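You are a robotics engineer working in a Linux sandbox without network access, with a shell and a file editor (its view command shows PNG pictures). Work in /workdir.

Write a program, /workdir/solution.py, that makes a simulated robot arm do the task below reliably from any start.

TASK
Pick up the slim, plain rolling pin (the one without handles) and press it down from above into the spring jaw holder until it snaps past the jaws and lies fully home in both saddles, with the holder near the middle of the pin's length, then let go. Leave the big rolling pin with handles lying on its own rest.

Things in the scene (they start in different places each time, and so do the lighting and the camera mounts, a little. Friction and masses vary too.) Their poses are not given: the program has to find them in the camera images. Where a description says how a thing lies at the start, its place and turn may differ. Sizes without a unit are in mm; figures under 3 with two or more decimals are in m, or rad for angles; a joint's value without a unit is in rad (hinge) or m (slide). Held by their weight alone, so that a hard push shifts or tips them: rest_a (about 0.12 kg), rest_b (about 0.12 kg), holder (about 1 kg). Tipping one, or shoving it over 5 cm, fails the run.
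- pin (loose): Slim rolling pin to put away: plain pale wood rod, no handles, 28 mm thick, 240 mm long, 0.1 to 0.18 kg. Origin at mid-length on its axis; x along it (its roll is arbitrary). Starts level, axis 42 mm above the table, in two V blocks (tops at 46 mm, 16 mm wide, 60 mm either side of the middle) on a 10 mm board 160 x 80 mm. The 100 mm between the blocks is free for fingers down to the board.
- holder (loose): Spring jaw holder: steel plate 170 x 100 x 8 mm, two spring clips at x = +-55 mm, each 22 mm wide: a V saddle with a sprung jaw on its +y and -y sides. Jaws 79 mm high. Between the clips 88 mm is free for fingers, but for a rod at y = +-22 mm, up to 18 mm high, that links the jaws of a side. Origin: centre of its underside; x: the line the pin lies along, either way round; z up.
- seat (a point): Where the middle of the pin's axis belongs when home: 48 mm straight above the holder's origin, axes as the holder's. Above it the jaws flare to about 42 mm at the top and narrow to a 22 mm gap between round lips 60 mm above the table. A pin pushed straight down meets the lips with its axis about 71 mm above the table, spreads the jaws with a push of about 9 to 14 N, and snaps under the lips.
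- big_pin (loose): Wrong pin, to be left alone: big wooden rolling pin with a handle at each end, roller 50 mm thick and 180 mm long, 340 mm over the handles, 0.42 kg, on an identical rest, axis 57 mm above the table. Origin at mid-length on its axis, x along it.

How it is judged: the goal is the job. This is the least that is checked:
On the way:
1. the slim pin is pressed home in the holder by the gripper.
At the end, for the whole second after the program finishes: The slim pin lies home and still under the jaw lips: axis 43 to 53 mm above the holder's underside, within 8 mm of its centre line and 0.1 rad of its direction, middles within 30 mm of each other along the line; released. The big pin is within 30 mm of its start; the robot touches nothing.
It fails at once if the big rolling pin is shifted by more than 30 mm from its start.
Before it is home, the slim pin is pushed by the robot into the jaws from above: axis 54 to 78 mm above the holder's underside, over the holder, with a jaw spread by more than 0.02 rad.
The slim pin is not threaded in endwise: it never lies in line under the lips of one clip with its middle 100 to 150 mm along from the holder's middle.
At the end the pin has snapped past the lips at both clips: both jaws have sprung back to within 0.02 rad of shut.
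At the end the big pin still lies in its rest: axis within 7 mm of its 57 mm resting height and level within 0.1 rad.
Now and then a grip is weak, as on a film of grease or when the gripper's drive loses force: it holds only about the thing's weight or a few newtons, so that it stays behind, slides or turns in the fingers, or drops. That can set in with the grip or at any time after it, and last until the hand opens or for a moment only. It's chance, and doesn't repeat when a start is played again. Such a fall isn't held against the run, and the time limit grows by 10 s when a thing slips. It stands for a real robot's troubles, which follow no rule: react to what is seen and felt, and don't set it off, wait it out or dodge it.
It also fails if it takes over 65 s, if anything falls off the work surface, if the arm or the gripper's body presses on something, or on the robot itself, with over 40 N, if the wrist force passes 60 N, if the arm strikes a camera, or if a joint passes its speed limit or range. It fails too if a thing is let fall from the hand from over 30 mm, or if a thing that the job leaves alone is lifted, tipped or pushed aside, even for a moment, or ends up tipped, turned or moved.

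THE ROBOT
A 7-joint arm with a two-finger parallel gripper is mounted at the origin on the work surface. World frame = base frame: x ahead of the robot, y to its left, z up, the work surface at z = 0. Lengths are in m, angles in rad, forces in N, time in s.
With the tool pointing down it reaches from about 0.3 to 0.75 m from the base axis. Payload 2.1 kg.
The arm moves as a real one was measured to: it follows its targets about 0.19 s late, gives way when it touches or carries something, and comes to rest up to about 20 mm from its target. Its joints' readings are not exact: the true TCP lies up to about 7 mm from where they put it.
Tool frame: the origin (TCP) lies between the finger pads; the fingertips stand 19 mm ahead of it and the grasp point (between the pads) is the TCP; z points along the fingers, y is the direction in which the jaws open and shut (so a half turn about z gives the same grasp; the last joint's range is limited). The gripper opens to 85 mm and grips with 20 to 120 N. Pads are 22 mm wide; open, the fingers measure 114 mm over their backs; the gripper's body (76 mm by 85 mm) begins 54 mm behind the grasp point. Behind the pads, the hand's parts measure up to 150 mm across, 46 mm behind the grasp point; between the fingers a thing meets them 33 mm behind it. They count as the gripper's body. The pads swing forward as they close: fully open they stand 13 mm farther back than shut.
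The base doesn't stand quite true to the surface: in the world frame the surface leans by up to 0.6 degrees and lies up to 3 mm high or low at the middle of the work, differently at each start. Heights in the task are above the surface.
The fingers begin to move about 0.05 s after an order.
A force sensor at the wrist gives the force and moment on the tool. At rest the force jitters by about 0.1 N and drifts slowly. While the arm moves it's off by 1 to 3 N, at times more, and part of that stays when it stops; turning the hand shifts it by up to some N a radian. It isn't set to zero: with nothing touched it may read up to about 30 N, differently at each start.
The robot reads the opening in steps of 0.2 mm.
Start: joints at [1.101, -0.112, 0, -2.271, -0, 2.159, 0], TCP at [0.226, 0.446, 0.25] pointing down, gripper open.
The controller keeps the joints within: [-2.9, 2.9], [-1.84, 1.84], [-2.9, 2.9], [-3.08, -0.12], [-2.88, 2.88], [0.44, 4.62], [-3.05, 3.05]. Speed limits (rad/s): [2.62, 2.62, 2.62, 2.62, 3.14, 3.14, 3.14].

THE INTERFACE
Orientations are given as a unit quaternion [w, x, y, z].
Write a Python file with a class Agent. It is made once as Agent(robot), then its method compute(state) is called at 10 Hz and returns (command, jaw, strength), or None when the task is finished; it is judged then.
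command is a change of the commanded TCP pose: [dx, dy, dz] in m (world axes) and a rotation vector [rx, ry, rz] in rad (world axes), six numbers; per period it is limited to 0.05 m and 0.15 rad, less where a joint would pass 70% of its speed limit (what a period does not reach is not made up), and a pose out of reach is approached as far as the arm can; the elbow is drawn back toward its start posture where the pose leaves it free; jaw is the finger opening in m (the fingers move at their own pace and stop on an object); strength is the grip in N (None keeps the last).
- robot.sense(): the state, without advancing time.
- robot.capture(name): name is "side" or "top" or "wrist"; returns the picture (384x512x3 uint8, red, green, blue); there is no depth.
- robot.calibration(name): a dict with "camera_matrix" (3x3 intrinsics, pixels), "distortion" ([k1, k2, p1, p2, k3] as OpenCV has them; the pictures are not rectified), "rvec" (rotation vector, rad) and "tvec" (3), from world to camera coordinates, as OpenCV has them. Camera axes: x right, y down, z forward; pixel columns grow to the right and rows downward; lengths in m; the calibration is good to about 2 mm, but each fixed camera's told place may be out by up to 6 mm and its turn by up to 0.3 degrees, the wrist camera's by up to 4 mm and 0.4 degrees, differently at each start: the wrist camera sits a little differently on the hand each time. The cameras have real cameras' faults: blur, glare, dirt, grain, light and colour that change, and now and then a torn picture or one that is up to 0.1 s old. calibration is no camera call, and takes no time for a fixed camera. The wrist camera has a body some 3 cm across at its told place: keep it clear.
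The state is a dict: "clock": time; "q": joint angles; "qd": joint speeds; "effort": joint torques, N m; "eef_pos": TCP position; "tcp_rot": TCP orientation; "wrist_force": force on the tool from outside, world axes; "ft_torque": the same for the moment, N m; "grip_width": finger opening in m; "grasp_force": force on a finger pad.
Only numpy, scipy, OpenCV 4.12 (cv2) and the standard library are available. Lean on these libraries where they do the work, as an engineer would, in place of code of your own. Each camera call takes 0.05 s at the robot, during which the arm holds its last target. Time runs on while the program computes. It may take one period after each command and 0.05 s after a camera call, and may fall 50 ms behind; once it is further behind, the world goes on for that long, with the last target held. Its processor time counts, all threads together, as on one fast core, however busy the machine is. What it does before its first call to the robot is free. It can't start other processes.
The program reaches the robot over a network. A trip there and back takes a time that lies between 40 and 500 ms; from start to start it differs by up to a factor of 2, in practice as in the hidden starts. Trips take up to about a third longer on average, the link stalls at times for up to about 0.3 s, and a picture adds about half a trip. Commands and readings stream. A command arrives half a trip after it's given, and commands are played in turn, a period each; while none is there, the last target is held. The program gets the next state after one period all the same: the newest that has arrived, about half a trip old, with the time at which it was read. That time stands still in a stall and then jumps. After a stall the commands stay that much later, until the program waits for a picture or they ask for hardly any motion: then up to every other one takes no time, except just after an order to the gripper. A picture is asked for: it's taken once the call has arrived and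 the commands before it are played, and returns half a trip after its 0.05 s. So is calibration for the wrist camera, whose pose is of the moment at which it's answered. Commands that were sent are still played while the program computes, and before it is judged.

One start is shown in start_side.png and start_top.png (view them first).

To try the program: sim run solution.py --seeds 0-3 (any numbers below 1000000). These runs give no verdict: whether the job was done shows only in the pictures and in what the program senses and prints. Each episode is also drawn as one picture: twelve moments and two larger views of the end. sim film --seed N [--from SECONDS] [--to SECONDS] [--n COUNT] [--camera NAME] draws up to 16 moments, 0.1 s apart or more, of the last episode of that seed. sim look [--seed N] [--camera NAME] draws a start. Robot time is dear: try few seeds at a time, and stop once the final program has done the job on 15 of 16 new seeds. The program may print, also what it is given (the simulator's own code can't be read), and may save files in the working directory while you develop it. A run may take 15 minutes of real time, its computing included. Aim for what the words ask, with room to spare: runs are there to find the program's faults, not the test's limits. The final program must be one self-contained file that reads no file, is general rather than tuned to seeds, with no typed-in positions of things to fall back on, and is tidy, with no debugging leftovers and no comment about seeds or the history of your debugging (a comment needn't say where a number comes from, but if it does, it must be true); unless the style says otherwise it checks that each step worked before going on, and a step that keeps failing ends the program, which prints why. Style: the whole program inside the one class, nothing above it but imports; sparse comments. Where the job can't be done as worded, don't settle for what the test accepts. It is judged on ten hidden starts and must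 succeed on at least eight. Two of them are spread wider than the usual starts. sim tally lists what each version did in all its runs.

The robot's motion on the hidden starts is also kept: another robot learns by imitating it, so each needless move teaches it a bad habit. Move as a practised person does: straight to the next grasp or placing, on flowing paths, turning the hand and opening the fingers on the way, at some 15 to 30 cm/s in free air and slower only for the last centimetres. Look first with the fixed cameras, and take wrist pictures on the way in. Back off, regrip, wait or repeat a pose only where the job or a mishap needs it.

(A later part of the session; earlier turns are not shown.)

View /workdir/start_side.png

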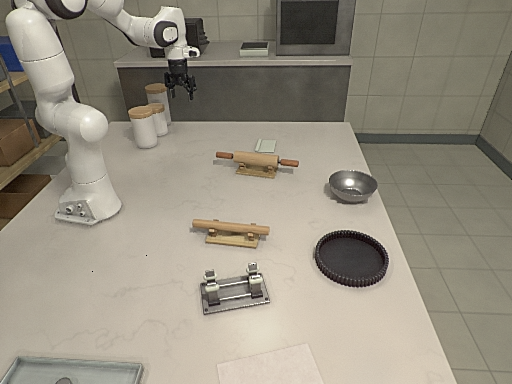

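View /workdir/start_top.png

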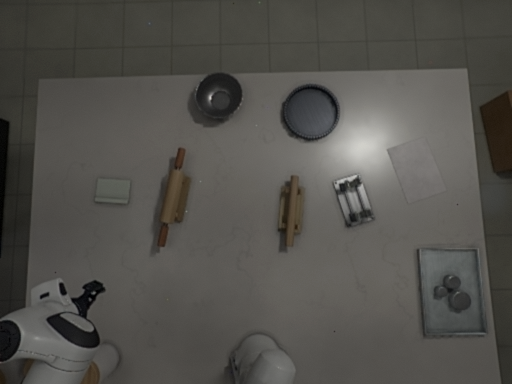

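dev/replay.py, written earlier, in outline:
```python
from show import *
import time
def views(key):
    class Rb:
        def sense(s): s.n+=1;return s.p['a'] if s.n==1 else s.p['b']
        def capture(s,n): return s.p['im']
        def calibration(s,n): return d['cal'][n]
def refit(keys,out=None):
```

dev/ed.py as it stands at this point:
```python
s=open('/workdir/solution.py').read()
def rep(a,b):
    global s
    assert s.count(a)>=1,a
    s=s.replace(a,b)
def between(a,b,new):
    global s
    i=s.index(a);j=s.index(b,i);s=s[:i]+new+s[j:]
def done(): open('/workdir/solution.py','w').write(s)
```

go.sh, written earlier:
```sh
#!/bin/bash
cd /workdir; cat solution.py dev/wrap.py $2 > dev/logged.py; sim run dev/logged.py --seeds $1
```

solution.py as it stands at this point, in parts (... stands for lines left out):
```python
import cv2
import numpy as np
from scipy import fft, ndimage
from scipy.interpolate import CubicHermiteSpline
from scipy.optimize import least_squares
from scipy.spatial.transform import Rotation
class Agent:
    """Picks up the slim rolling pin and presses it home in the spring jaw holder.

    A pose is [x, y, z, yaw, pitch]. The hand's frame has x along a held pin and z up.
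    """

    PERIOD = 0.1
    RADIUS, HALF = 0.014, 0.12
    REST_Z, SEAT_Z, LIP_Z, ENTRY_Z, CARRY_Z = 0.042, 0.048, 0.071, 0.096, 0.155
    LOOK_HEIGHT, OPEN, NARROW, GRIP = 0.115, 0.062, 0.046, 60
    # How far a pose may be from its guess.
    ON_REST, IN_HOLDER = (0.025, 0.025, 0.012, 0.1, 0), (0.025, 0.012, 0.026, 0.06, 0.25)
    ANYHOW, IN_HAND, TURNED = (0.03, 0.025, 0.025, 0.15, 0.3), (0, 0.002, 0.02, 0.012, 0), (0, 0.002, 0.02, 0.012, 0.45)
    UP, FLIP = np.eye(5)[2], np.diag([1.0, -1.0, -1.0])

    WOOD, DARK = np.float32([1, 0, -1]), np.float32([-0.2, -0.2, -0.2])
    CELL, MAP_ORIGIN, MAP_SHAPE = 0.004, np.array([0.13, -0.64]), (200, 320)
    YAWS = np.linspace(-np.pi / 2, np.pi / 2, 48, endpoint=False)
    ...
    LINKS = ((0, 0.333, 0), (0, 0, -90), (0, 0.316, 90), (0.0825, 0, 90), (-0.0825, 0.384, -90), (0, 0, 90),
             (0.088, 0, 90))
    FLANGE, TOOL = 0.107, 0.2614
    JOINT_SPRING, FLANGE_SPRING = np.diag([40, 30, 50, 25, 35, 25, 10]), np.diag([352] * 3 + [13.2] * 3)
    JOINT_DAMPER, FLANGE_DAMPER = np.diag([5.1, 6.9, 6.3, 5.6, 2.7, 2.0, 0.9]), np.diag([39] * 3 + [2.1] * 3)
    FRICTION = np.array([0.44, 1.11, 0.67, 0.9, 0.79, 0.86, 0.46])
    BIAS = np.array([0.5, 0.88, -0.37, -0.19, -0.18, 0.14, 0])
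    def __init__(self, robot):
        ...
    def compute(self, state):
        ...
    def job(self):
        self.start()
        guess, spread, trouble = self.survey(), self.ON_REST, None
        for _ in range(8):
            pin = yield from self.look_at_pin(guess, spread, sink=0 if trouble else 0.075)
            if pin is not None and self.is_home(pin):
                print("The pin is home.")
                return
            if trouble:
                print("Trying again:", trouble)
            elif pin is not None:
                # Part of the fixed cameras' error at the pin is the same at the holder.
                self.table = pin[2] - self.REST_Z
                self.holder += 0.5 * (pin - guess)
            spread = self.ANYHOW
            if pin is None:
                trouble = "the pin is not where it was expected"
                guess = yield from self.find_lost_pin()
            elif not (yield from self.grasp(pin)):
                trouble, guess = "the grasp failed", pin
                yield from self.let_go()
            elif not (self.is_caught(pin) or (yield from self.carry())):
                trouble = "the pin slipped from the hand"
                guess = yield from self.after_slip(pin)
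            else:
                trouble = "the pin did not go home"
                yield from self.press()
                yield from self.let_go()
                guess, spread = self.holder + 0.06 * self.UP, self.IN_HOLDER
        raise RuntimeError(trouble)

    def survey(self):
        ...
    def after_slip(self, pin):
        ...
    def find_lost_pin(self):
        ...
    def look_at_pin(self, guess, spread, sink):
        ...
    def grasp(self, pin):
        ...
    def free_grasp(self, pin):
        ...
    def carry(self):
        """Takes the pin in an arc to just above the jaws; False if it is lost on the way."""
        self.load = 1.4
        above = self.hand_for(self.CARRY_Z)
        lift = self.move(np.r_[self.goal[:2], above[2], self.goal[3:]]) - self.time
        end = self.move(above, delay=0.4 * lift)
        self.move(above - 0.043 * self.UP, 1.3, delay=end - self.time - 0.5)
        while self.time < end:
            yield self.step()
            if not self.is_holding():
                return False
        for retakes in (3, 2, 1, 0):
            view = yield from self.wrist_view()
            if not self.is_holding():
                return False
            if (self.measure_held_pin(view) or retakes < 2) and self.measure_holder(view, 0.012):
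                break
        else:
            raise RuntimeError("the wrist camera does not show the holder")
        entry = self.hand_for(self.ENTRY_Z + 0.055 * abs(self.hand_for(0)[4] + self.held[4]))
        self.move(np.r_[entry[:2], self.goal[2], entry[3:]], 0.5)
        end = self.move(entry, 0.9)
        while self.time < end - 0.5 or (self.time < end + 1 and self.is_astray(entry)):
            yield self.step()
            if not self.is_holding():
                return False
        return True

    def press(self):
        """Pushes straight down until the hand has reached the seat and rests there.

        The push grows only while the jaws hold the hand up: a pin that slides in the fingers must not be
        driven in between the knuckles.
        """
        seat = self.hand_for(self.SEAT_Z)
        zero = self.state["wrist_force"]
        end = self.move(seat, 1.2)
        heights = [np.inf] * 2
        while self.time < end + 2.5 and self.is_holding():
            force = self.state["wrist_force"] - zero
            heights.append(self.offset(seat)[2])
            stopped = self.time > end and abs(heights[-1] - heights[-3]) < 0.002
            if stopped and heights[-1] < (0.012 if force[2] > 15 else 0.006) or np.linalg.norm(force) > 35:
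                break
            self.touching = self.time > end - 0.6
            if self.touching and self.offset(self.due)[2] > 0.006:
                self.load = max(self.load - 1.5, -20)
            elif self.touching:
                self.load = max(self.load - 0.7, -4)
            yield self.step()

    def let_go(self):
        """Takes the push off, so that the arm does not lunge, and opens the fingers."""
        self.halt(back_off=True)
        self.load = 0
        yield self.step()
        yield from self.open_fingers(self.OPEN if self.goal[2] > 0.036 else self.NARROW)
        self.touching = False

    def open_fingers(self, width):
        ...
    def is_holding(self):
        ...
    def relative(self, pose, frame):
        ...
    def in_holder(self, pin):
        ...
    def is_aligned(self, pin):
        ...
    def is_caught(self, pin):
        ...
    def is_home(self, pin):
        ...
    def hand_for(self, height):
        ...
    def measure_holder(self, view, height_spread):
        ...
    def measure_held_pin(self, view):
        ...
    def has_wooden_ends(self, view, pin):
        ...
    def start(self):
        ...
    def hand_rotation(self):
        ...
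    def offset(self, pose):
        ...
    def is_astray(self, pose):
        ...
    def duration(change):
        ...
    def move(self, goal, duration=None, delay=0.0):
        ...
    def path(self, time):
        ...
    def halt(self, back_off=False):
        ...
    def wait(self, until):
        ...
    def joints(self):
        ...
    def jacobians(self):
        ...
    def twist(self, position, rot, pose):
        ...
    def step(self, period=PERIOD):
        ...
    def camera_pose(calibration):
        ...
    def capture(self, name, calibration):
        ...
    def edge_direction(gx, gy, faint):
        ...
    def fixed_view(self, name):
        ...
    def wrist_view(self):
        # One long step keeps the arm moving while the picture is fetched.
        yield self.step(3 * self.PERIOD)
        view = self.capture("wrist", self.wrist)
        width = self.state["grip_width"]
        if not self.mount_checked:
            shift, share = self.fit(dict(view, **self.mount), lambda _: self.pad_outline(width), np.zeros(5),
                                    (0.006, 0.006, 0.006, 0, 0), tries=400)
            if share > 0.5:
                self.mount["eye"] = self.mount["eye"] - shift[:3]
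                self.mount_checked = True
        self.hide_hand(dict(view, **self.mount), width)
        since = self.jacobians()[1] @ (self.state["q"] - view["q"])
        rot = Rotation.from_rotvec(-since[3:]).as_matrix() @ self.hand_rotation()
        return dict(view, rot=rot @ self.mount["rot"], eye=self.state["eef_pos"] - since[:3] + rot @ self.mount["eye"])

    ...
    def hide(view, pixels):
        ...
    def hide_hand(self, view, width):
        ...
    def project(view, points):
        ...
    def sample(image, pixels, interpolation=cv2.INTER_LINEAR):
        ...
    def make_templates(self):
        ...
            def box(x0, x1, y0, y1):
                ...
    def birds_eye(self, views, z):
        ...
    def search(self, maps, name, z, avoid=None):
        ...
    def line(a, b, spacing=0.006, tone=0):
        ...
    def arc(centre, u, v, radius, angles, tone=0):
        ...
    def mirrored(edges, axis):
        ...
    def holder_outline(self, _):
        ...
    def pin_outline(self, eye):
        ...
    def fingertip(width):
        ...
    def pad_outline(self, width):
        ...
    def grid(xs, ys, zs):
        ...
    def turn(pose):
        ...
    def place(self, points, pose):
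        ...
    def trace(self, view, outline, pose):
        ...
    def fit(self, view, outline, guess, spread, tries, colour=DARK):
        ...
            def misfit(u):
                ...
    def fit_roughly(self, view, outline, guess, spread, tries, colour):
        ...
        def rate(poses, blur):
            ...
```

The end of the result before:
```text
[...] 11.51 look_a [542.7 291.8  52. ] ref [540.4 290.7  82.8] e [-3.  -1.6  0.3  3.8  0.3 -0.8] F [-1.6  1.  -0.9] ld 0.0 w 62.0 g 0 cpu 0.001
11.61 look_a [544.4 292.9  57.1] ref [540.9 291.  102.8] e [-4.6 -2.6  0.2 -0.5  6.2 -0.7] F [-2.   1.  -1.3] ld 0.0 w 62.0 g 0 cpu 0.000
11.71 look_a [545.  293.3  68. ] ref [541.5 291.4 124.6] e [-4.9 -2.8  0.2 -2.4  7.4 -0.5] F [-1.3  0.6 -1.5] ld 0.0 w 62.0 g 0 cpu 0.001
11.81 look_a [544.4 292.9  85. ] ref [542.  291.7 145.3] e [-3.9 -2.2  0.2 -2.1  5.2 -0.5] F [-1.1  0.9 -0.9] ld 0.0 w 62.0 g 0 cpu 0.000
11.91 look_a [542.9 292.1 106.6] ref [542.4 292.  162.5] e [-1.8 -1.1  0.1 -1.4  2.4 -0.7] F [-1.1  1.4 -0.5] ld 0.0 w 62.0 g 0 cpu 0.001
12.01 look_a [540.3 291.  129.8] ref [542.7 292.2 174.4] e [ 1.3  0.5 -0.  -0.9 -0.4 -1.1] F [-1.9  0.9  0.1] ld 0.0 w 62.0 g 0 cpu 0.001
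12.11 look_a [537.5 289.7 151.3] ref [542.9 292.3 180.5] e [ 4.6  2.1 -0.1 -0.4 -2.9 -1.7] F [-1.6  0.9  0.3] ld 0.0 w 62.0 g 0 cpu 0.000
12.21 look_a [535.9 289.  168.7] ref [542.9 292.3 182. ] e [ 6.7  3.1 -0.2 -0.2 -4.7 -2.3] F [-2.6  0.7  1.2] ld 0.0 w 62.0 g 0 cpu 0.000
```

```bash
cd /workdir/dev; python3 show.py log f6de4 10 | cut -c1-190; cat > ztab.py <<'E'
from replay import *
keys=[f[-9:-4] for f in sorted(glob.glob('../data/r_*'))]
for key in keys:
    d=load('../data/r_%s.pkl'%key);L=d['log'];lg=[l for l in L if l['ph']=='let_go']
    W=list(views(key))
    if len(W)<2 or key in('ea0e6','4f7bb'): continue
    p0,v0=W[0];pin,_=A.fit(v0,A.pin_outline,p0['fits'][-1]['guess'],A.ON_REST,3000,A.WOOD);A.table=pin[2]-.042
    gz=[l for l in L if l['ph']=='carry'][0]['eef_pos'][2]
    p,v=W[1];A.held=np.zeros(5);A.measure_held_pin(v);A.holder=p['fits'][-1]['pose'];r=[]
    for ps in(.02,0):
        h,sh=A.fit(v,A.holder_outline,np.r_[A.holder[:2],A.table,A.holder[3],0],(.01,.01,.015,.04,ps),2500);r+=[h[2],h[4]]
    seat=lg[0]['eef_pos'][2] if lg else np.nan;truth=seat+A.held[2]-.048
    A.state=p['b'];vz=(A.jacobians()[1]@p['b']['qd'])[2]
    print(key,'truth %5.1f'%(truth*1e3),'prior-truth %5.1f'%((A.table-truth)*1e3),'felt rest-truth %5.1f'%((gz+A.held[2]-.042-truth)*1e3),'fit-truth %5.1f (pitch %5.1f) level %5.1f'%((r[0]-truth)*1e3,r[1]*1e3,(r[2]-truth)*1e3),'held %.1f'%(A.held[2]*1e3),'vz %.0f'%(vz*1e3),'dt %.2f'%(p['b']['clock']-p['a']['clock']))
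E
python3 ztab.py; python3 replay.py f6de4 a4089
```

View /workdir/pics/a.png

```text
10.01 press  [ 540.7 -353.8   83.8] ref [ 540.8 -354.2   65.2] e [ 0.1 -0.4 -0.1 -0.6  0.6 -0.3] F [ 0.8 -0.6 -0.6] ld 1.4 w 26.3 g 59 cpu 0.002
10.11 press  [ 540.7 -353.7   78.2] ref [ 540.8 -354.2   57.8] e [ 0.1 -0.5 -0.1 -0.6  0.2 -0.3] F [ 0.  -1.1  0.1] ld 1.4 w 26.3 g 59 cpu 0.000
10.21 press  [ 540.8 -353.7   71.8] ref [ 540.8 -354.2   51.3] e [0. 0. 0. 0. 0. 0.] F [1.7 2.5 1.4] ld 0.7 w 28.9 g 3 cpu 0.002
10.31 press  [ 541.4 -353.4   65.5] ref [ 540.8 -354.2   46.2] e [0. 0. 0. 0. 0. 0.] F [-0.  -1.   0.4] ld 0.0 w 29.1 g 0 cpu 0.000
10.41 press  [ 541.6 -353.6   59.2] ref [ 540.8 -354.2   42.9] e [0. 0. 0. 0. 0. 0.] F [ 0.3 -0.5  0.5] ld -0.7 w 29.1 g 0 cpu 0.002
10.51 press  [ 541.6 -353.5   53.1] ref [ 540.8 -354.2   41.4] e [0. 0. 0. 0. 0. 0.] F [ 0.2 -1.1  1.4] ld -1.4 w 29.1 g 0 cpu 0.002
10.61 press  [ 541.2 -353.4   47.5] ref [ 540.8 -354.2   41.2] e [0. 0. 0. 0. 0. 0.] F [ 0.4 -1.1  0.6] ld -2.1 w 29.1 g 0 cpu 0.000
10.71 press  [ 540.5 -353.4   43. ] ref [ 540.8 -354.2   41.2] e [0. 0. 0. 0. 0. 0.] F [ 0.7 -1.3  0.2] ld -2.8 w 29.1 g 0 cpu 0.002
10.81 press  [ 539.5 -353.2   39.9] ref [ 540.8 -354.2   41.2] e [0. 0. 0. 0. 0. 0.] F [ 0.4 -1.   0.1] ld -3.5 w 29.1 g 0 cpu 0.002
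10.91 press  [ 539.  -352.9   38.5] ref [ 540.8 -354.2   41.2] e [0. 0. 0. 0. 0. 0.] F [-0.  -1.   0.1] ld -4.0 w 29.1 g 0 cpu 0.002
06318 truth  -1.0 prior-truth  -0.8 felt rest-truth  -0.7 fit-truth  -3.2 (pitch  -8.2) level  -3.1 held -0.6 vz -30 dt 0.20
4f048 truth  -4.8 prior-truth  -0.3 felt rest-truth  -0.8 fit-truth  -1.0 (pitch  -5.6) level  -0.4 held -2.3 vz -36 dt 0.28
78b43 truth   3.6 prior-truth  -5.1 felt rest-truth  -4.4 fit-truth  -5.6 (pitch  24.0) level  -5.4 held 0.2 vz -40 dt 0.19
89f3a truth   2.4 prior-truth  -3.6 felt rest-truth  -1.1 fit-truth  -1.3 (pitch -10.6) level  -1.6 held 1.4 vz -41 dt 0.19
93e19 truth  -1.1 prior-truth  -1.6 felt rest-truth   0.3 fit-truth  -1.5 (pitch   3.6) level  -2.1 held 0.5 vz -49 dt 0.23
9e921 truth   2.2 prior-truth  -1.2 felt rest-truth  -0.0 fit-truth  -3.0 (pitch  -8.4) level  -2.3 held 2.5 vz -37 dt 0.25
a4089 truth   1.3 prior-truth  -2.7 felt rest-truth   1.0 fit-truth   5.8 (pitch  -7.4) level   5.8 held -1.5 vz -107 dt 0.21
afbbd truth  -2.3 prior-truth  -0.6 felt rest-truth   0.0 fit-truth  -3.7 (pitch  -2.8) level  -3.2 held -0.6 vz -40 dt 0.19
ba9e5 truth  -7.8 prior-truth   6.4 felt rest-truth   6.1 fit-truth  -4.2 (pitch  -7.2) level  -4.1 held -1.8 vz -62 dt 0.20
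c8c1c truth  -3.4 prior-truth   0.1 felt rest-truth   0.9 fit-truth   1.3 (pitch   0.1) level  -1.4 held -0.2 vz -30 dt 0.23
f4abb truth   3.8 prior-truth  -4.4 felt rest-truth  -0.4 fit-truth  -2.0 (pitch -11.6) level  -2.2 held 2.4 vz -32 dt 0.27
f5006 truth  -4.6 prior-truth   3.3 felt rest-truth   2.3 fit-truth  -3.1 (pitch -13.9) level  -1.0 held -2.7 vz -31 dt 0.27
f6de4 truth   nan prior-truth   nan felt rest-truth   nan fit-truth   nan (pitch -18.6) level   nan held -4.9 vz -101 dt 0.21
fb7a1 truth   2.7 prior-truth  -2.2 felt rest-truth  -0.7 fit-truth  -2.9 (pitch  -1.7) level  -3.3 held 1.1 vz -41 dt 0.19
fcf1d truth   1.0 prior-truth  -6.4 felt rest-truth  -8.5 fit-truth  -4.1 (pitch -15.6) level  -4.6 held -3.0 vz -38 dt 0.26
f6de4 3.2 pin_ [ 529.5  252.2   38.9 -166.8    0. ] 0.87
f6de4 8.9 pin_ [ 0.   0.3 -4.9  2.9  0. ] 1.00
f6de4 8.9 hold [ 540.9 -353.9  -11.9 -293.6  -17.6] 0.79
a4089 4.3 pin_ [674.4  87.1  40.6 455.    0. ] 0.87
a4089 8.3 pin_ [ 0.  -0.3 -1.4 -2.7  0. ] 0.90
a4089 8.3 hold [ 543.   292.3    7.1 -111.1   -7.3] 0.80
a4089 12.5 pin_ [ 539.3  289.2   47.1 -111.   -11.2] 0.78
a4089 12.5 hold [ 542.9  289.6   -3.2 -110.   -11. ] 0.66
      rel [-3.  -0.8 50.4 -0.9 -0.2]
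```

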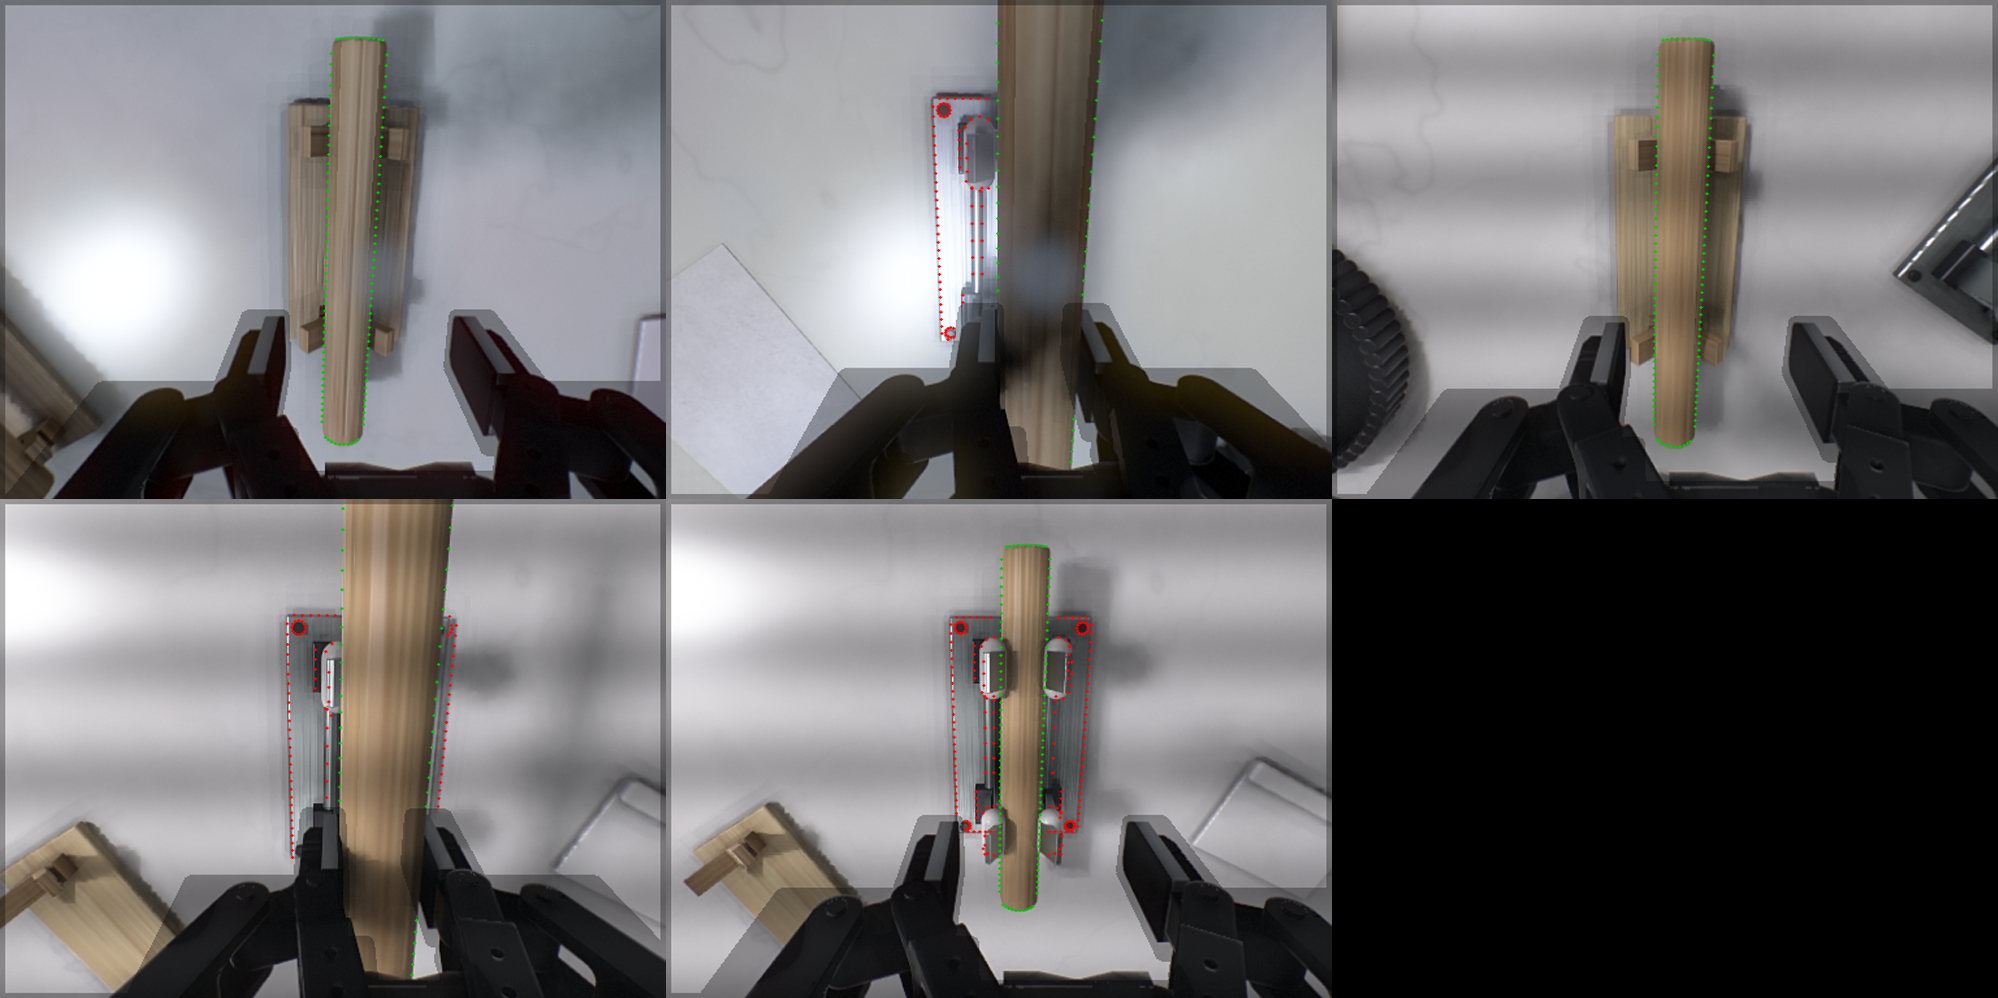

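```bash
cd /workdir/dev; python3 - <<'E'
from ed import *
rep("REST_Z, SEAT_Z, LIP_Z, ENTRY_Z, CARRY_Z = 0.042, 0.048, 0.071, 0.096, 0.155","REST_Z, SEAT_Z, SNAP_Z, LIP_Z, ENTRY_Z, CARRY_Z = 0.042, 0.048, 0.059, 0.071, 0.096, 0.15")
between("                # Part of the fixed","            spread = self.ANYHOW",'''                # Part of the fixed cameras' error at the pin is the same at the holder.
                self.holder += 0.5 * (pin - guess)
                self.table = self.holder[2]
                pin[2] = self.table + self.REST_Z
''')
rep("else 0.075)","else 0.065)")
rep("above - 0.043 * self.UP","above - 0.036 * self.UP")
rep("self.step(3 * self.PERIOD)","self.step(2.5 * self.PERIOD)")
rep("        entry = self.hand_for(","        self.holder[2] = (self.holder[2] + self.table) / 2\n        entry = self.hand_for(")
between("    def press(self):","    def let_go",'''    def press(self):
        """Pushes straight down past the lips and, once the pin has snapped, on to the saddles.

        The push grows only while the jaws hold the hand up, so that a pin which slides in the fingers is
        not driven in between the knuckles.
        """
        seat = self.hand_for(self.SEAT_Z)
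        zero = self.state["wrist_force"]
        end = self.move(self.hand_for(self.SNAP_Z), 1.0)
        contact, deadline = end - 0.4, end + 3
        heights, peak, snapped = [np.inf] * 2, 0, False
        while self.time < deadline and self.is_holding():
            force = self.state["wrist_force"] - zero
            peak = max(peak, force[2])
            heights.append(self.offset(seat)[2])
            held_up = heights[-1] > 0.012 and self.offset(self.due)[2] > 0.004
            stopped = abs(heights[-1] - heights[-3]) < 0.0015
            if stopped and not held_up and self.time > end + 0.25 or np.linalg.norm(force) > 35:
                break
            self.touching = self.time > contact
            if not snapped and peak > 5.5 and force[2] < peak - 4:
                snapped, end = True, self.move(seat, 0.3)
            elif self.touching and (held_up or self.load > 0):
                self.load = max(self.load - 1.2, -20)
            yield self.step()

''')
done()
E
./go.sh 15 dev/slide.py | tee /tmp/o| cut -c1-140; python3 show.py log f6de4 9.8 | grep -v look_a | cut -c1-190;  ./go.sh 17 | tee /tmp/o | cut -c1-140;  python3 show.py log $(grep -o 'key .....' /tmp/o | cut -c5-) 2.5 | grep -e press -e let_go| cut -c1-190
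```

```text
seed 15: ran (19.44 s, 0.42 s of it while the program computed)
  peaks (forces smoothed over 0.04 s; joint_speed as a share of its limit): {'wrist_N': 11.52, 'joint_speed': 0.19}
  printed:
       search pin [ 0.5219  0.2558  0.042  -0.1397  0.    ] 0.56
       search holder [ 0.5414 -0.3507  0.     -0.2742  0.    ] 0.74
    key f6de4
    0.44 look_at_pin
       fit <lambd   [ 0.     -0.0041  0.0041  0.      0.    ] d [ 0.     -0.0041  0.0041  0.      0.    ] 0.72
       fit pin_ou   [ 0.5295  0.2521  0.0383 -0.1676  0.    ] d [ 0.0076 -0.0037 -0.0037 -0.0279  0.    ] 0.88
    3.15 grasp
    4.65 carry
       fit pin_ou   [ 0.      0.0003 -0.0073  0.0019  0.    ] d [ 0.      0.0003 -0.0003  0.0019  0.    ] 1.00
       fit holder   [ 0.5408 -0.3536 -0.011  -0.2916 -0.0194] d [-0.0045 -0.0011 -0.0091 -0.0035 -0.0194] 0.77
    9.34 press
    10.74 let_go
    11.14 look_at_pin
       fit pin_ou   [ 0.5378 -0.354   0.0622 -0.2982 -0.0281] d [-0.0029 -0.0003  0.0086 -0.0066 -0.0087] 1.00
       fit holder   [ 0.5412 -0.3553 -0.0119 -0.2977 -0.024 ] d [ 0.0004 -0.0016 -0.0101 -0.0061 -0.024 ] 0.80
    Trying again: the pin did not go home
    12.34 grasp
    14.18 press
    16.38 let_go
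    16.77 look_at_pin
       fit pin_ou   [ 0.5366 -0.3551  0.0389 -0.3037 -0.0335] d [-0.0046  0.0002 -0.0092 -0.0059 -0.0095] 0.79
       fit holder   [ 0.5443 -0.3577 -0.0115 -0.3034 -0.0185] d [ 0.0032 -0.0024 -0.0096 -0.0057 -0.0185] 0.78
    The pin is home.
    17.98 
    trip 0.105
seed 15 drawn, picture: /workdir/pics/film_37_15.png
1 run
9.84 press  [ 540.7 -353.5   90.6] ref [ 540.7 -353.9   71.6] e [ 0.  -0.4 -0.1 -1.   0.4 -0.3] F [ 0.4 -0.8 -0.6] ld 1.4 w 26.3 g 59 cpu 0.002
9.94 press  [ 540.8 -353.5   84.7] ref [ 540.7 -353.9   65.9] e [-0.2 -0.4 -0.1 -1.   0.3 -0.7] F [ 0.6 -0.9 -0.5] ld 1.4 w 26.3 g 59 cpu 0.001
10.04 press  [ 541.1 -353.6   78.3] ref [ 540.7 -353.9   62. ] e [0. 0. 0. 0. 0. 0.] F [ 0.6 -0.8  0.8] ld 0.2 w 28.9 g 0 cpu 0.000
10.14 press  [ 541.6 -353.6   72.5] ref [ 540.7 -353.9   60.2] e [0. 0. 0. 0. 0. 0.] F [-0.1 -1.1  0.9] ld -1.0 w 29.1 g 0 cpu 0.000
10.24 press  [ 542.  -353.7   67.9] ref [ 540.7 -353.9   59.9] e [0. 0. 0. 0. 0. 0.] F [ 0.4 -0.8  1.1] ld -1.0 w 29.1 g 0 cpu 0.002
10.34 press  [ 542.  -353.7   64.4] ref [ 540.7 -353.9   59.9] e [0. 0. 0. 0. 0. 0.] F [ 0.3 -0.9  0.2] ld -1.0 w 29.1 g 0 cpu 0.000
10.44 press  [ 541.4 -353.4   61.4] ref [ 540.7 -353.9   59.9] e [0. 0. 0. 0. 0. 0.] F [ 0.3 -1.   0.2] ld -1.0 w 29.1 g 0 cpu 0.000
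10.54 press  [ 540.6 -353.1   59.3] ref [ 540.7 -353.9   59.9] e [0. 0. 0. 0. 0. 0.] F [ 0.2 -1.   0.3] ld -1.0 w 29.1 g 0 cpu 0.001
10.64 press  [ 540.4 -353.1   58.9] ref [ 540.7 -353.9   59.9] e [0. 0. 0. 0. 0. 0.] F [ 0.5 -1.   0.6] ld -1.0 w 29.1 g 0 cpu 0.002
10.74 let_go [ 540.3 -353.    58.8] ref [ 540.5 -353.5   59.3] e [0. 0. 0. 0. 0. 0.] F [ 0.5 -1.3  0.4] ld 0.0 w 29.1 g 0 cpu 0.007
10.84 let_go [ 540.2 -353.    58.6] ref [ 540.3 -353.    58.8] e [0. 0. 0. 0. 0. 0.] F [ 0.4 -1.1  0.4] ld 0.0 w 29.1 g 0 cpu 0.000
10.94 let_go [ 540.3 -352.8   58.6] ref [ 540.3 -353.    58.8] e [0. 0. 0. 0. 0. 0.] F [ 0.3 -1.4  1.8] ld 0.0 w 26.7 g 59 cpu 0.000
11.04 let_go [ 540.3 -352.8   58.5] ref [ 540.3 -353.    58.8] e [0. 0. 0. 0. 0. 0.] F [ 0.4 -1.2  0.5] ld 0.0 w 31.4 g 0 cpu 0.001
12.14 grasp  [ 536.2 -350.1  165.4] ref [ 540.6 -353.7  168.1] e [ 2.9 -2.7 -2.3 -4.3  0.7 -1.9] F [ 0.1 -1.5  1.2] ld 0.0 w 62.0 g 0 cpu 0.251
12.57 grasp  [ 538.  -351.1  172.2] ref [ 539.9 -353.7  165. ] e [ 2.6 -2.5 -4.  -4.8 -0.6 -2.8] F [ 0.3 -1.   0.7] ld 0.0 w 62.0 g 0 cpu 0.000
12.68 grasp  [ 538.  -351.   171.8] ref [ 538.8 -353.8  158.2] e [ 2.9 -2.6 -2.5 -4.4  1.  -2.3] F [ 0.4 -1.   0.8] ld 0.0 w 62.0 g 0 cpu 0.002
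12.78 grasp  [ 537.5 -351.1  170.5] ref [ 538.  -353.9  147.6] e [ 3.2 -2.6 -1.9 -6.1 -2.3 -2.3] F [ 0.7 -0.8  0.7] ld 0.0 w 62.0 g 0 cpu 0.001
12.88 grasp  [ 537.6 -352.   166. ] ref [ 537.6 -353.9  133.9] e [ 2.5 -1.7 -0.3 -6.2 -4.7 -2.3] F [ 0.8 -1.2  1. ] ld 0.0 w 62.0 g 0 cpu 0.000
12.97 grasp  [ 537.6 -353.3  156.9] ref [ 537.6 -353.9  118.6] e [ 1.3 -0.5  0.1 -3.7 -5.2 -2.9] F [ 0.5 -1.4  0.9] ld 0.0 w 62.0 g 0 cpu 0.001
13.07 grasp  [ 537.  -353.9  144. ] ref [ 537.6 -353.9  103.4] e [ 1.   0.   0.  -1.1 -4.7 -3. ] F [ 0.8 -1.4  0.6] ld 0.0 w 62.0 g 0 cpu 0.000
13.18 grasp  [ 536.3 -354.   129.4] ref [ 537.6 -353.9   89.8] e [ 1.4  0.1 -0.   0.6 -4.3 -2.8] F [ 0.3 -1.1  1.4] ld 0.0 w 62.0 g 0 cpu 0.000
13.28 grasp  [ 536.4 -354.1  114.4] ref [ 537.6 -353.9   79.3] e [ 1.2  0.2 -0.   2.  -3.5 -2.9] F [ 0.5 -1.1  0.2] ld 0.0 w 62.0 g 0 cpu 0.002
13.38 grasp  [ 537.2 -354.2   99.7] ref [ 537.6 -353.9   72.6] e [ 0.4  0.3 -0.   3.1 -2.1 -3.5] F [-0.  -1.3  0.1] ld 0.0 w 62.0 g 0 cpu 0.000
13.47 grasp  [ 538.2 -354.4   86.5] ref [ 537.6 -353.9   69.7] e [-0.5  0.5 -0.   3.8 -0.1 -3.8] F [ 0.5 -1.1 -0.2] ld 0.0 w 62.0 g 0 cpu 0.000
13.57 grasp  [ 538.7 -354.7   76.2] ref [ 537.6 -353.9   69.2] e [-1.1  0.8  0.   4.   1.7 -3.3] F [-0.4 -1.4 -0.4] ld 0.0 w 62.0 g 0 cpu 0.000
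13.68 grasp  [ 538.9 -354.8   69.6] ref [ 537.6 -353.9   69.2] e [-1.2  0.9  0.1  3.9  2.8 -3. ] F [ 0.2 -1.2 -0.4] ld 0.0 w 62.0 g 0 cpu 0.001
13.78 grasp  [ 538.7 -354.8   66.9] ref [ 537.6 -353.9   69.2] e [-1.   0.8  0.6  3.3  2.5 -2.7] F [ 0.3 -1.4 -0.3] ld 0.0 w 62.0 g 0 cpu 0.000
13.88 grasp  [ 538.5 -354.9   66.8] ref [ 537.6 -353.9   69.2] e [-0.9  0.9  2.3  3.1  2.3 -2.4] F [ 0.4 -1.3 -0. ] ld 0.0 w 57.3 g 0 cpu 0.001
13.97 grasp  [ 538.5 -354.9   66.8] ref [ 537.6 -353.9   69.2] e [-0.9  0.9  2.4  3.1  2.3 -2.4] F [ 0.1 -1.3 -0.2] ld 0.0 w 42.5 g 0 cpu 0.002
14.07 grasp  [ 538.7 -354.2   66.7] ref [ 537.6 -353.9   69.2] e [-1.1  0.3  2.5  2.   2.1 -2.7] F [-0.3 -0.2  0.1] ld 0.0 w 27.5 g 8 cpu 0.000
14.18 press  [ 538.8 -354.    67.2] ref [ 537.7 -353.9   69.1] e [-1.2  0.1  2.   1.7  2.2 -2.7] F [ 0.2 -1.3 -0.9] ld 0.0 w 26.3 g 59 cpu 0.009
14.28 press  [ 538.7 -354.    67.2] ref [ 537.8 -354.    68.3] e [-1.   0.   2.   1.4  1.7 -2.6] F [ 0.3 -1.4 -0.2] ld 0.0 w 26.3 g 59 cpu 0.002
14.38 press  [ 538.5 -353.9   67.2] ref [ 538.2 -354.1   66.7] e [-0.8 -0.   1.9  1.   1.2 -2.5] F [ 0.6 -1.3 -0.4] ld 0.0 w 26.3 g 59 cpu 0.002
14.47 press  [ 538.3 -353.9   67.1] ref [ 538.8 -354.4   64.4] e [-0.5 -0.1  1.4  0.9  1.7 -2.1] F [ 0.7 -1.5 -0. ] ld 0.0 w 26.3 g 59 cpu 0.000
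14.57 press  [ 538.2 -353.8   67.1] ref [ 539.4 -354.6   61.6] e [-0.2 -0.3  0.3  1.   3.  -1.6] F [ 0.5 -1.8 -0.1] ld 0.0 w 26.3 g 59 cpu 0.000
14.68 press  [ 538.  -353.6   67.2] ref [ 540.  -354.8   58.9] e [ 0.1 -0.5 -0.2 -0.6  1.2  0. ] F [ 0.  -1.8  0.4] ld 0.0 w 26.3 g 59 cpu 0.000
14.78 press  [ 538.1 -353.7   67.1] ref [ 540.6 -355.1   56.5] e [ 0.2 -0.4 -0.7 -2.7 -2.6  0.4] F [-0.9 -1.   2.4] ld 0.0 w 26.3 g 59 cpu 0.002
14.88 press  [ 538.4 -354.    66.8] ref [ 541.  -355.2   55. ] e [0. 0. 0. 0. 0. 0.] F [-1.6  0.1  4.7] ld 0.0 w 26.3 g 59 cpu 0.000
14.97 press  [ 539.  -354.6   66.6] ref [ 541.1 -355.3   54.2] e [0. 0. 0. 0. 0. 0.] F [-1.4 -0.1  4.9] ld -1.2 w 26.3 g 59 cpu 0.000
15.07 press  [ 540.2 -355.4   65.9] ref [ 541.2 -355.3   54.1] e [0. 0. 0. 0. 0. 0.] F [-1.2 -0.1  5.7] ld -2.4 w 26.3 g 59 cpu 0.003
15.18 press  [ 541.1 -356.    65. ] ref [ 541.2 -355.3   54.1] e [0. 0. 0. 0. 0. 0.] F [-1.5  0.5  5.7] ld -3.6 w 26.3 g 59 cpu 0.000
15.28 press  [ 541.5 -355.9   64.1] ref [ 541.2 -355.3   54.1] e [0. 0. 0. 0. 0. 0.] F [-0.9 -0.3  6.3] ld -4.8 w 26.3 g 59 cpu 0.002
15.38 press  [ 541.6 -355.6   63.8] ref [ 541.2 -355.3   54.1] e [0. 0. 0. 0. 0. 0.] F [-0.2 -0.8  7. ] ld -6.0 w 26.3 g 60 cpu 0.001
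15.47 press  [ 541.7 -355.5   63.6] ref [ 541.2 -355.3   54.1] e [0. 0. 0. 0. 0. 0.] F [ 0.7 -1.2  7.1] ld -7.2 w 26.3 g 60 cpu 0.000
15.57 press  [ 541.6 -355.1   62.9] ref [ 541.2 -355.3   54.1] e [0. 0. 0. 0. 0. 0.] F [ 1.6 -2.   6.2] ld -8.4 w 26.3 g 59 cpu 0.002
15.68 press  [ 540.9 -354.6   61. ] ref [ 541.2 -355.3   54.1] e [0. 0. 0. 0. 0. 0.] F [ 2.  -2.5  4.5] ld -9.6 w 26.3 g 59 cpu 0.002
15.78 press  [ 539.4 -353.9   57.1] ref [ 541.2 -355.3   51.8] e [0. 0. 0. 0. 0. 0.] F [ 1.5 -2.5  2.3] ld -9.6 w 26.3 g 59 cpu 0.001
15.88 press  [ 536.9 -352.9   51.1] ref [ 541.2 -355.3   45.4] e [0. 0. 0. 0. 0. 0.] F [ 1.6 -1.8  1. ] ld -9.6 w 26.3 g 59 cpu 0.000
15.97 press  [ 534.4 -352.1   44.1] ref [ 541.2 -355.3   43.1] e [0. 0. 0. 0. 0. 0.] F [-0.2 -0.9  8.4] ld -9.6 w 26.3 g 60 cpu 0.001
16.07 press  [ 534.7 -352.2   43.5] ref [ 541.2 -355.3   43.1] e [0. 0. 0. 0. 0. 0.] F [-3.2  0.5 11.7] ld -9.6 w 26.3 g 60 cpu 0.000
16.18 press  [ 535.6 -352.6   43.5] ref [ 541.2 -355.3   43.1] e [0. 0. 0. 0. 0. 0.] F [-2.7  0.2  9.9] ld -9.6 w 26.3 g 60 cpu 0.001
16.27 press  [ 536.9 -353.2   43.6] ref [ 541.2 -355.3   43.1] e [0. 0. 0. 0. 0. 0.] F [-2.1  0.  10.7] ld -9.6 w 26.3 g 60 cpu 0.002
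16.38 let_go [ 537.  -353.3   43.6] ref [ 539.1 -354.3   43.3] e [0. 0. 0. 0. 0. 0.] F [-2.1 -0.2 10.4] ld 0.0 w 26.3 g 60 cpu 0.012
16.48 let_go [ 536.9 -353.3   43.5] ref [ 537.  -353.3   43.6] e [0. 0. 0. 0. 0. 0.] F [-2.1 -0.  10.3] ld 0.0 w 26.3 g 60 cpu 0.000
16.57 let_go [ 537.  -353.3   43.5] ref [ 537.  -353.3   43.6] e [0. 0. 0. 0. 0. 0.] F [-2.1 -0.2 10.3] ld 0.0 w 26.3 g 60 cpu 0.000
16.68 let_go [ 537.5 -353.5   44.3] ref [ 537.  -353.3   43.6] e [0. 0. 0. 0. 0. 0.] F [ 0.3 -1.2  0.8] ld 0.0 w 31.2 g 0 cpu 0.000
seed 17: ran (15.18 s, 0.62 s of it while the program computed)
  peaks (forces smoothed over 0.04 s; joint_speed as a share of its limit): {'wrist_N': 16.43, 'joint_speed': 0.19}
  printed:
       search pin [0.5364 0.2595 0.042  0.1281 0.    ] 0.75
       search holder [ 0.6264 -0.2444  0.     -0.0655  0.    ] 0.71
    key f3589
    0.60 look_at_pin
       fit <lambd   [-0.0018 -0.0011  0.0036  0.      0.    ] d [-0.0018 -0.0011  0.0036  0.      0.    ] 0.80
       fit pin_ou   [0.5461 0.2546 0.0422 0.1057 0.    ] d [ 0.0097 -0.0049  0.0002 -0.0224  0.    ] 0.81
    3.51 grasp
    5.10 carry
       fit pin_ou   [ 0.      0.001  -0.0076  0.0034  0.    ] d [ 0.      0.001  -0.0006  0.0034  0.    ] 0.95
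       fit holder   [ 0.6303 -0.2555 -0.0048 -0.0975 -0.0075] d [-0.0009 -0.0086 -0.0049 -0.0208 -0.0075] 0.64
    9.40 press
    12.00 let_go
    12.40 look_at_pin
       fit pin_ou   [ 0.6219 -0.2557  0.046  -0.1026 -0.0129] d [-0.0084 -0.0002 -0.0116 -0.0051 -0.0054] 0.74
       fit holder   [ 0.6322 -0.2571 -0.     -0.1022  0.0015] d [ 0.0019 -0.0016 -0.0001 -0.0047  0.0015] 0.68
    The pin is home.
    13.67 
    trip 0.144
seed 17 drawn, picture: /workdir/pics/film_38_17.png
1 run
9.40 press  [ 631.2 -249.2  123.5] ref [ 630.3 -256.4  108.8] e [-0.3 -0.  -0.3  0.2  1.3 -1.2] F [ 1.2 -0.4 -0.1] ld 1.4 w 26.3 g 59 cpu 0.006
9.50 press  [ 630.6 -251.9  120.5] ref [ 630.3 -256.4  103.2] e [ 0.2  0.3 -0.6 -1.   2.3  2.1] F [ 0.7 -0.1 -0.7] ld 1.4 w 26.3 g 59 cpu 0.000
9.60 press  [ 629.8 -253.9  115.9] ref [ 630.3 -256.4   96.7] e [ 0.6 -0.5 -0.1 -3.5  2.3  2.9] F [ 0.6 -1.1 -0.4] ld 1.4 w 26.3 g 59 cpu 0.000
9.70 press  [ 629.6 -254.9  110.7] ref [ 630.3 -256.4   89.7] e [ 0.7 -1.2 -0.  -4.7  1.8  1.7] F [ 1.2 -0.9 -1.1] ld 1.4 w 26.3 g 59 cpu 0.000
9.80 press  [ 629.6 -255.6  104.9] ref [ 630.3 -256.4   82.7] e [ 0.7 -0.8 -0.1 -3.8  0.9  0.5] F [ 1.1 -0.4 -0.9] ld 1.4 w 26.3 g 59 cpu 0.000
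9.90 press  [ 629.9 -255.9   98.4] ref [ 630.3 -256.4   76. ] e [ 0.4 -0.5 -0.  -2.7  0.5 -1.2] F [ 0.7 -0.6 -0.3] ld 1.4 w 26.3 g 59 cpu 0.000
9.99 press  [ 630.1 -256.1   92. ] ref [ 630.3 -256.4   70.2] e [ 0.1 -0.3 -0.  -1.9  0.4 -2.4] F [ 1.  -0.4 -0.2] ld 1.4 w 26.3 g 59 cpu 0.000
10.09 press  [ 630.4 -256.3   85. ] ref [ 630.3 -256.4   66.4] e [0. 0. 0. 0. 0. 0.] F [ 1.1 -0.1 -1.1] ld 0.2 w 26.3 g 59 cpu 0.000
10.20 press  [ 630.7 -256.3   77.7] ref [ 630.3 -256.4   64.5] e [0. 0. 0. 0. 0. 0.] F [1.2 0.2 0. ] ld -1.0 w 26.3 g 59 cpu 0.001
10.30 press  [ 631.3 -255.7   73.7] ref [ 630.3 -256.4   64.2] e [0. 0. 0. 0. 0. 0.] F [-0.9  0.4  6.2] ld -1.0 w 26.3 g 60 cpu 0.001
10.40 press  [ 631.2 -255.9   73.5] ref [ 630.3 -256.4   64.2] e [0. 0. 0. 0. 0. 0.] F [-0.7  0.8  6.2] ld -1.0 w 26.3 g 60 cpu 0.000
10.50 press  [ 631.1 -256.    73.3] ref [ 630.3 -256.4   64.2] e [0. 0. 0. 0. 0. 0.] F [-0.5  0.6  7.3] ld -2.2 w 26.3 g 60 cpu 0.000
10.60 press  [ 631.1 -256.    73.2] ref [ 630.3 -256.4   64.2] e [0. 0. 0. 0. 0. 0.] F [0.3 0.2 8.3] ld -3.4 w 26.3 g 60 cpu 0.000
10.70 press  [ 631.1 -255.9   73.1] ref [ 630.3 -256.4   64.2] e [0. 0. 0. 0. 0. 0.] F [0.5 0.  8.5] ld -4.6 w 26.3 g 60 cpu 0.003
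10.80 press  [ 631.  -255.9   73. ] ref [ 630.3 -256.4   64.2] e [0. 0. 0. 0. 0. 0.] F [ 0.9 -0.1  8. ] ld -5.8 w 26.3 g 60 cpu 0.002
10.90 press  [ 631.  -255.7   72.9] ref [ 630.3 -256.4   64.2] e [0. 0. 0. 0. 0. 0.] F [ 1.3 -0.6  8.3] ld -7.0 w 26.3 g 60 cpu 0.001
11.00 press  [ 631.  -255.6   72.8] ref [ 630.3 -256.4   64.2] e [0. 0. 0. 0. 0. 0.] F [ 1.9 -0.5  8.1] ld -8.2 w 26.3 g 60 cpu 0.000
11.10 press  [ 631.  -255.5   72.7] ref [ 630.3 -256.4   64.2] e [0. 0. 0. 0. 0. 0.] F [ 2.3 -0.5  8.1] ld -9.4 w 26.3 g 60 cpu 0.002
11.20 press  [ 630.7 -255.3   71.9] ref [ 630.3 -256.4   64.2] e [0. 0. 0. 0. 0. 0.] F [ 2.9 -0.7  7.4] ld -10.6 w 26.3 g 60 cpu 0.000
11.30 press  [ 629.8 -255.    69.5] ref [ 630.3 -256.4   64.2] e [0. 0. 0. 0. 0. 0.] F [ 3.6 -1.1  6. ] ld -11.8 w 26.3 g 60 cpu 0.002
11.39 press  [ 628.4 -254.7   65.5] ref [ 630.3 -256.4   61.9] e [0. 0. 0. 0. 0. 0.] F [ 2.9 -1.6  3.2] ld -11.8 w 26.3 g 60 cpu 0.000
11.50 press  [ 625.8 -254.4   58.1] ref [ 630.3 -256.4   55.5] e [0. 0. 0. 0. 0. 0.] F [ 2.2 -0.9  0.5] ld -11.8 w 26.3 g 59 cpu 0.000
11.60 press  [ 623.7 -254.4   51.1] ref [ 630.3 -256.4   53.2] e [0. 0. 0. 0. 0. 0.] F [-0.6 -0.3  7.2] ld -11.8 w 26.3 g 60 cpu 0.001
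11.70 press  [ 623.8 -254.3   51.1] ref [ 630.3 -256.4   53.2] e [0. 0. 0. 0. 0. 0.] F [-0.8 -0.  11. ] ld -11.8 w 26.3 g 60 cpu 0.000
11.80 press  [ 623.9 -254.4   51. ] ref [ 630.3 -256.4   53.2] e [0. 0. 0. 0. 0. 0.] F [-3.4  0.9 13.6] ld -11.8 w 26.3 g 61 cpu 0.002
11.89 press  [ 624.5 -254.5   51.1] ref [ 630.3 -256.4   53.2] e [0. 0. 0. 0. 0. 0.] F [-2.2  0.9 12. ] ld -11.8 w 26.3 g 60 cpu 0.000
12.00 let_go [ 624.7 -254.6   51.1] ref [ 627.5 -255.5   52.1] e [0. 0. 0. 0. 0. 0.] F [-2.3  0.8 12.7] ld 0.0 w 26.3 g 60 cpu 0.011
12.10 let_go [ 624.6 -254.6   51. ] ref [ 624.7 -254.6   51.1] e [0. 0. 0. 0. 0. 0.] F [-2.3  0.7 13.4] ld 0.0 w 26.3 g 60 cpu 0.002
12.19 let_go [ 624.6 -254.7   51. ] ref [ 624.7 -254.6   51.1] e [0. 0. 0. 0. 0. 0.] F [-2.3  0.7 14. ] ld 0.0 w 26.3 g 61 cpu 0.000
12.30 let_go [ 624.9 -254.7   51.4] ref [ 624.7 -254.6   51.1] e [0. 0. 0. 0. 0. 0.] F [ 0.5 -0.1  2.1] ld 0.0 w 26.9 g 32 cpu 0.001
```

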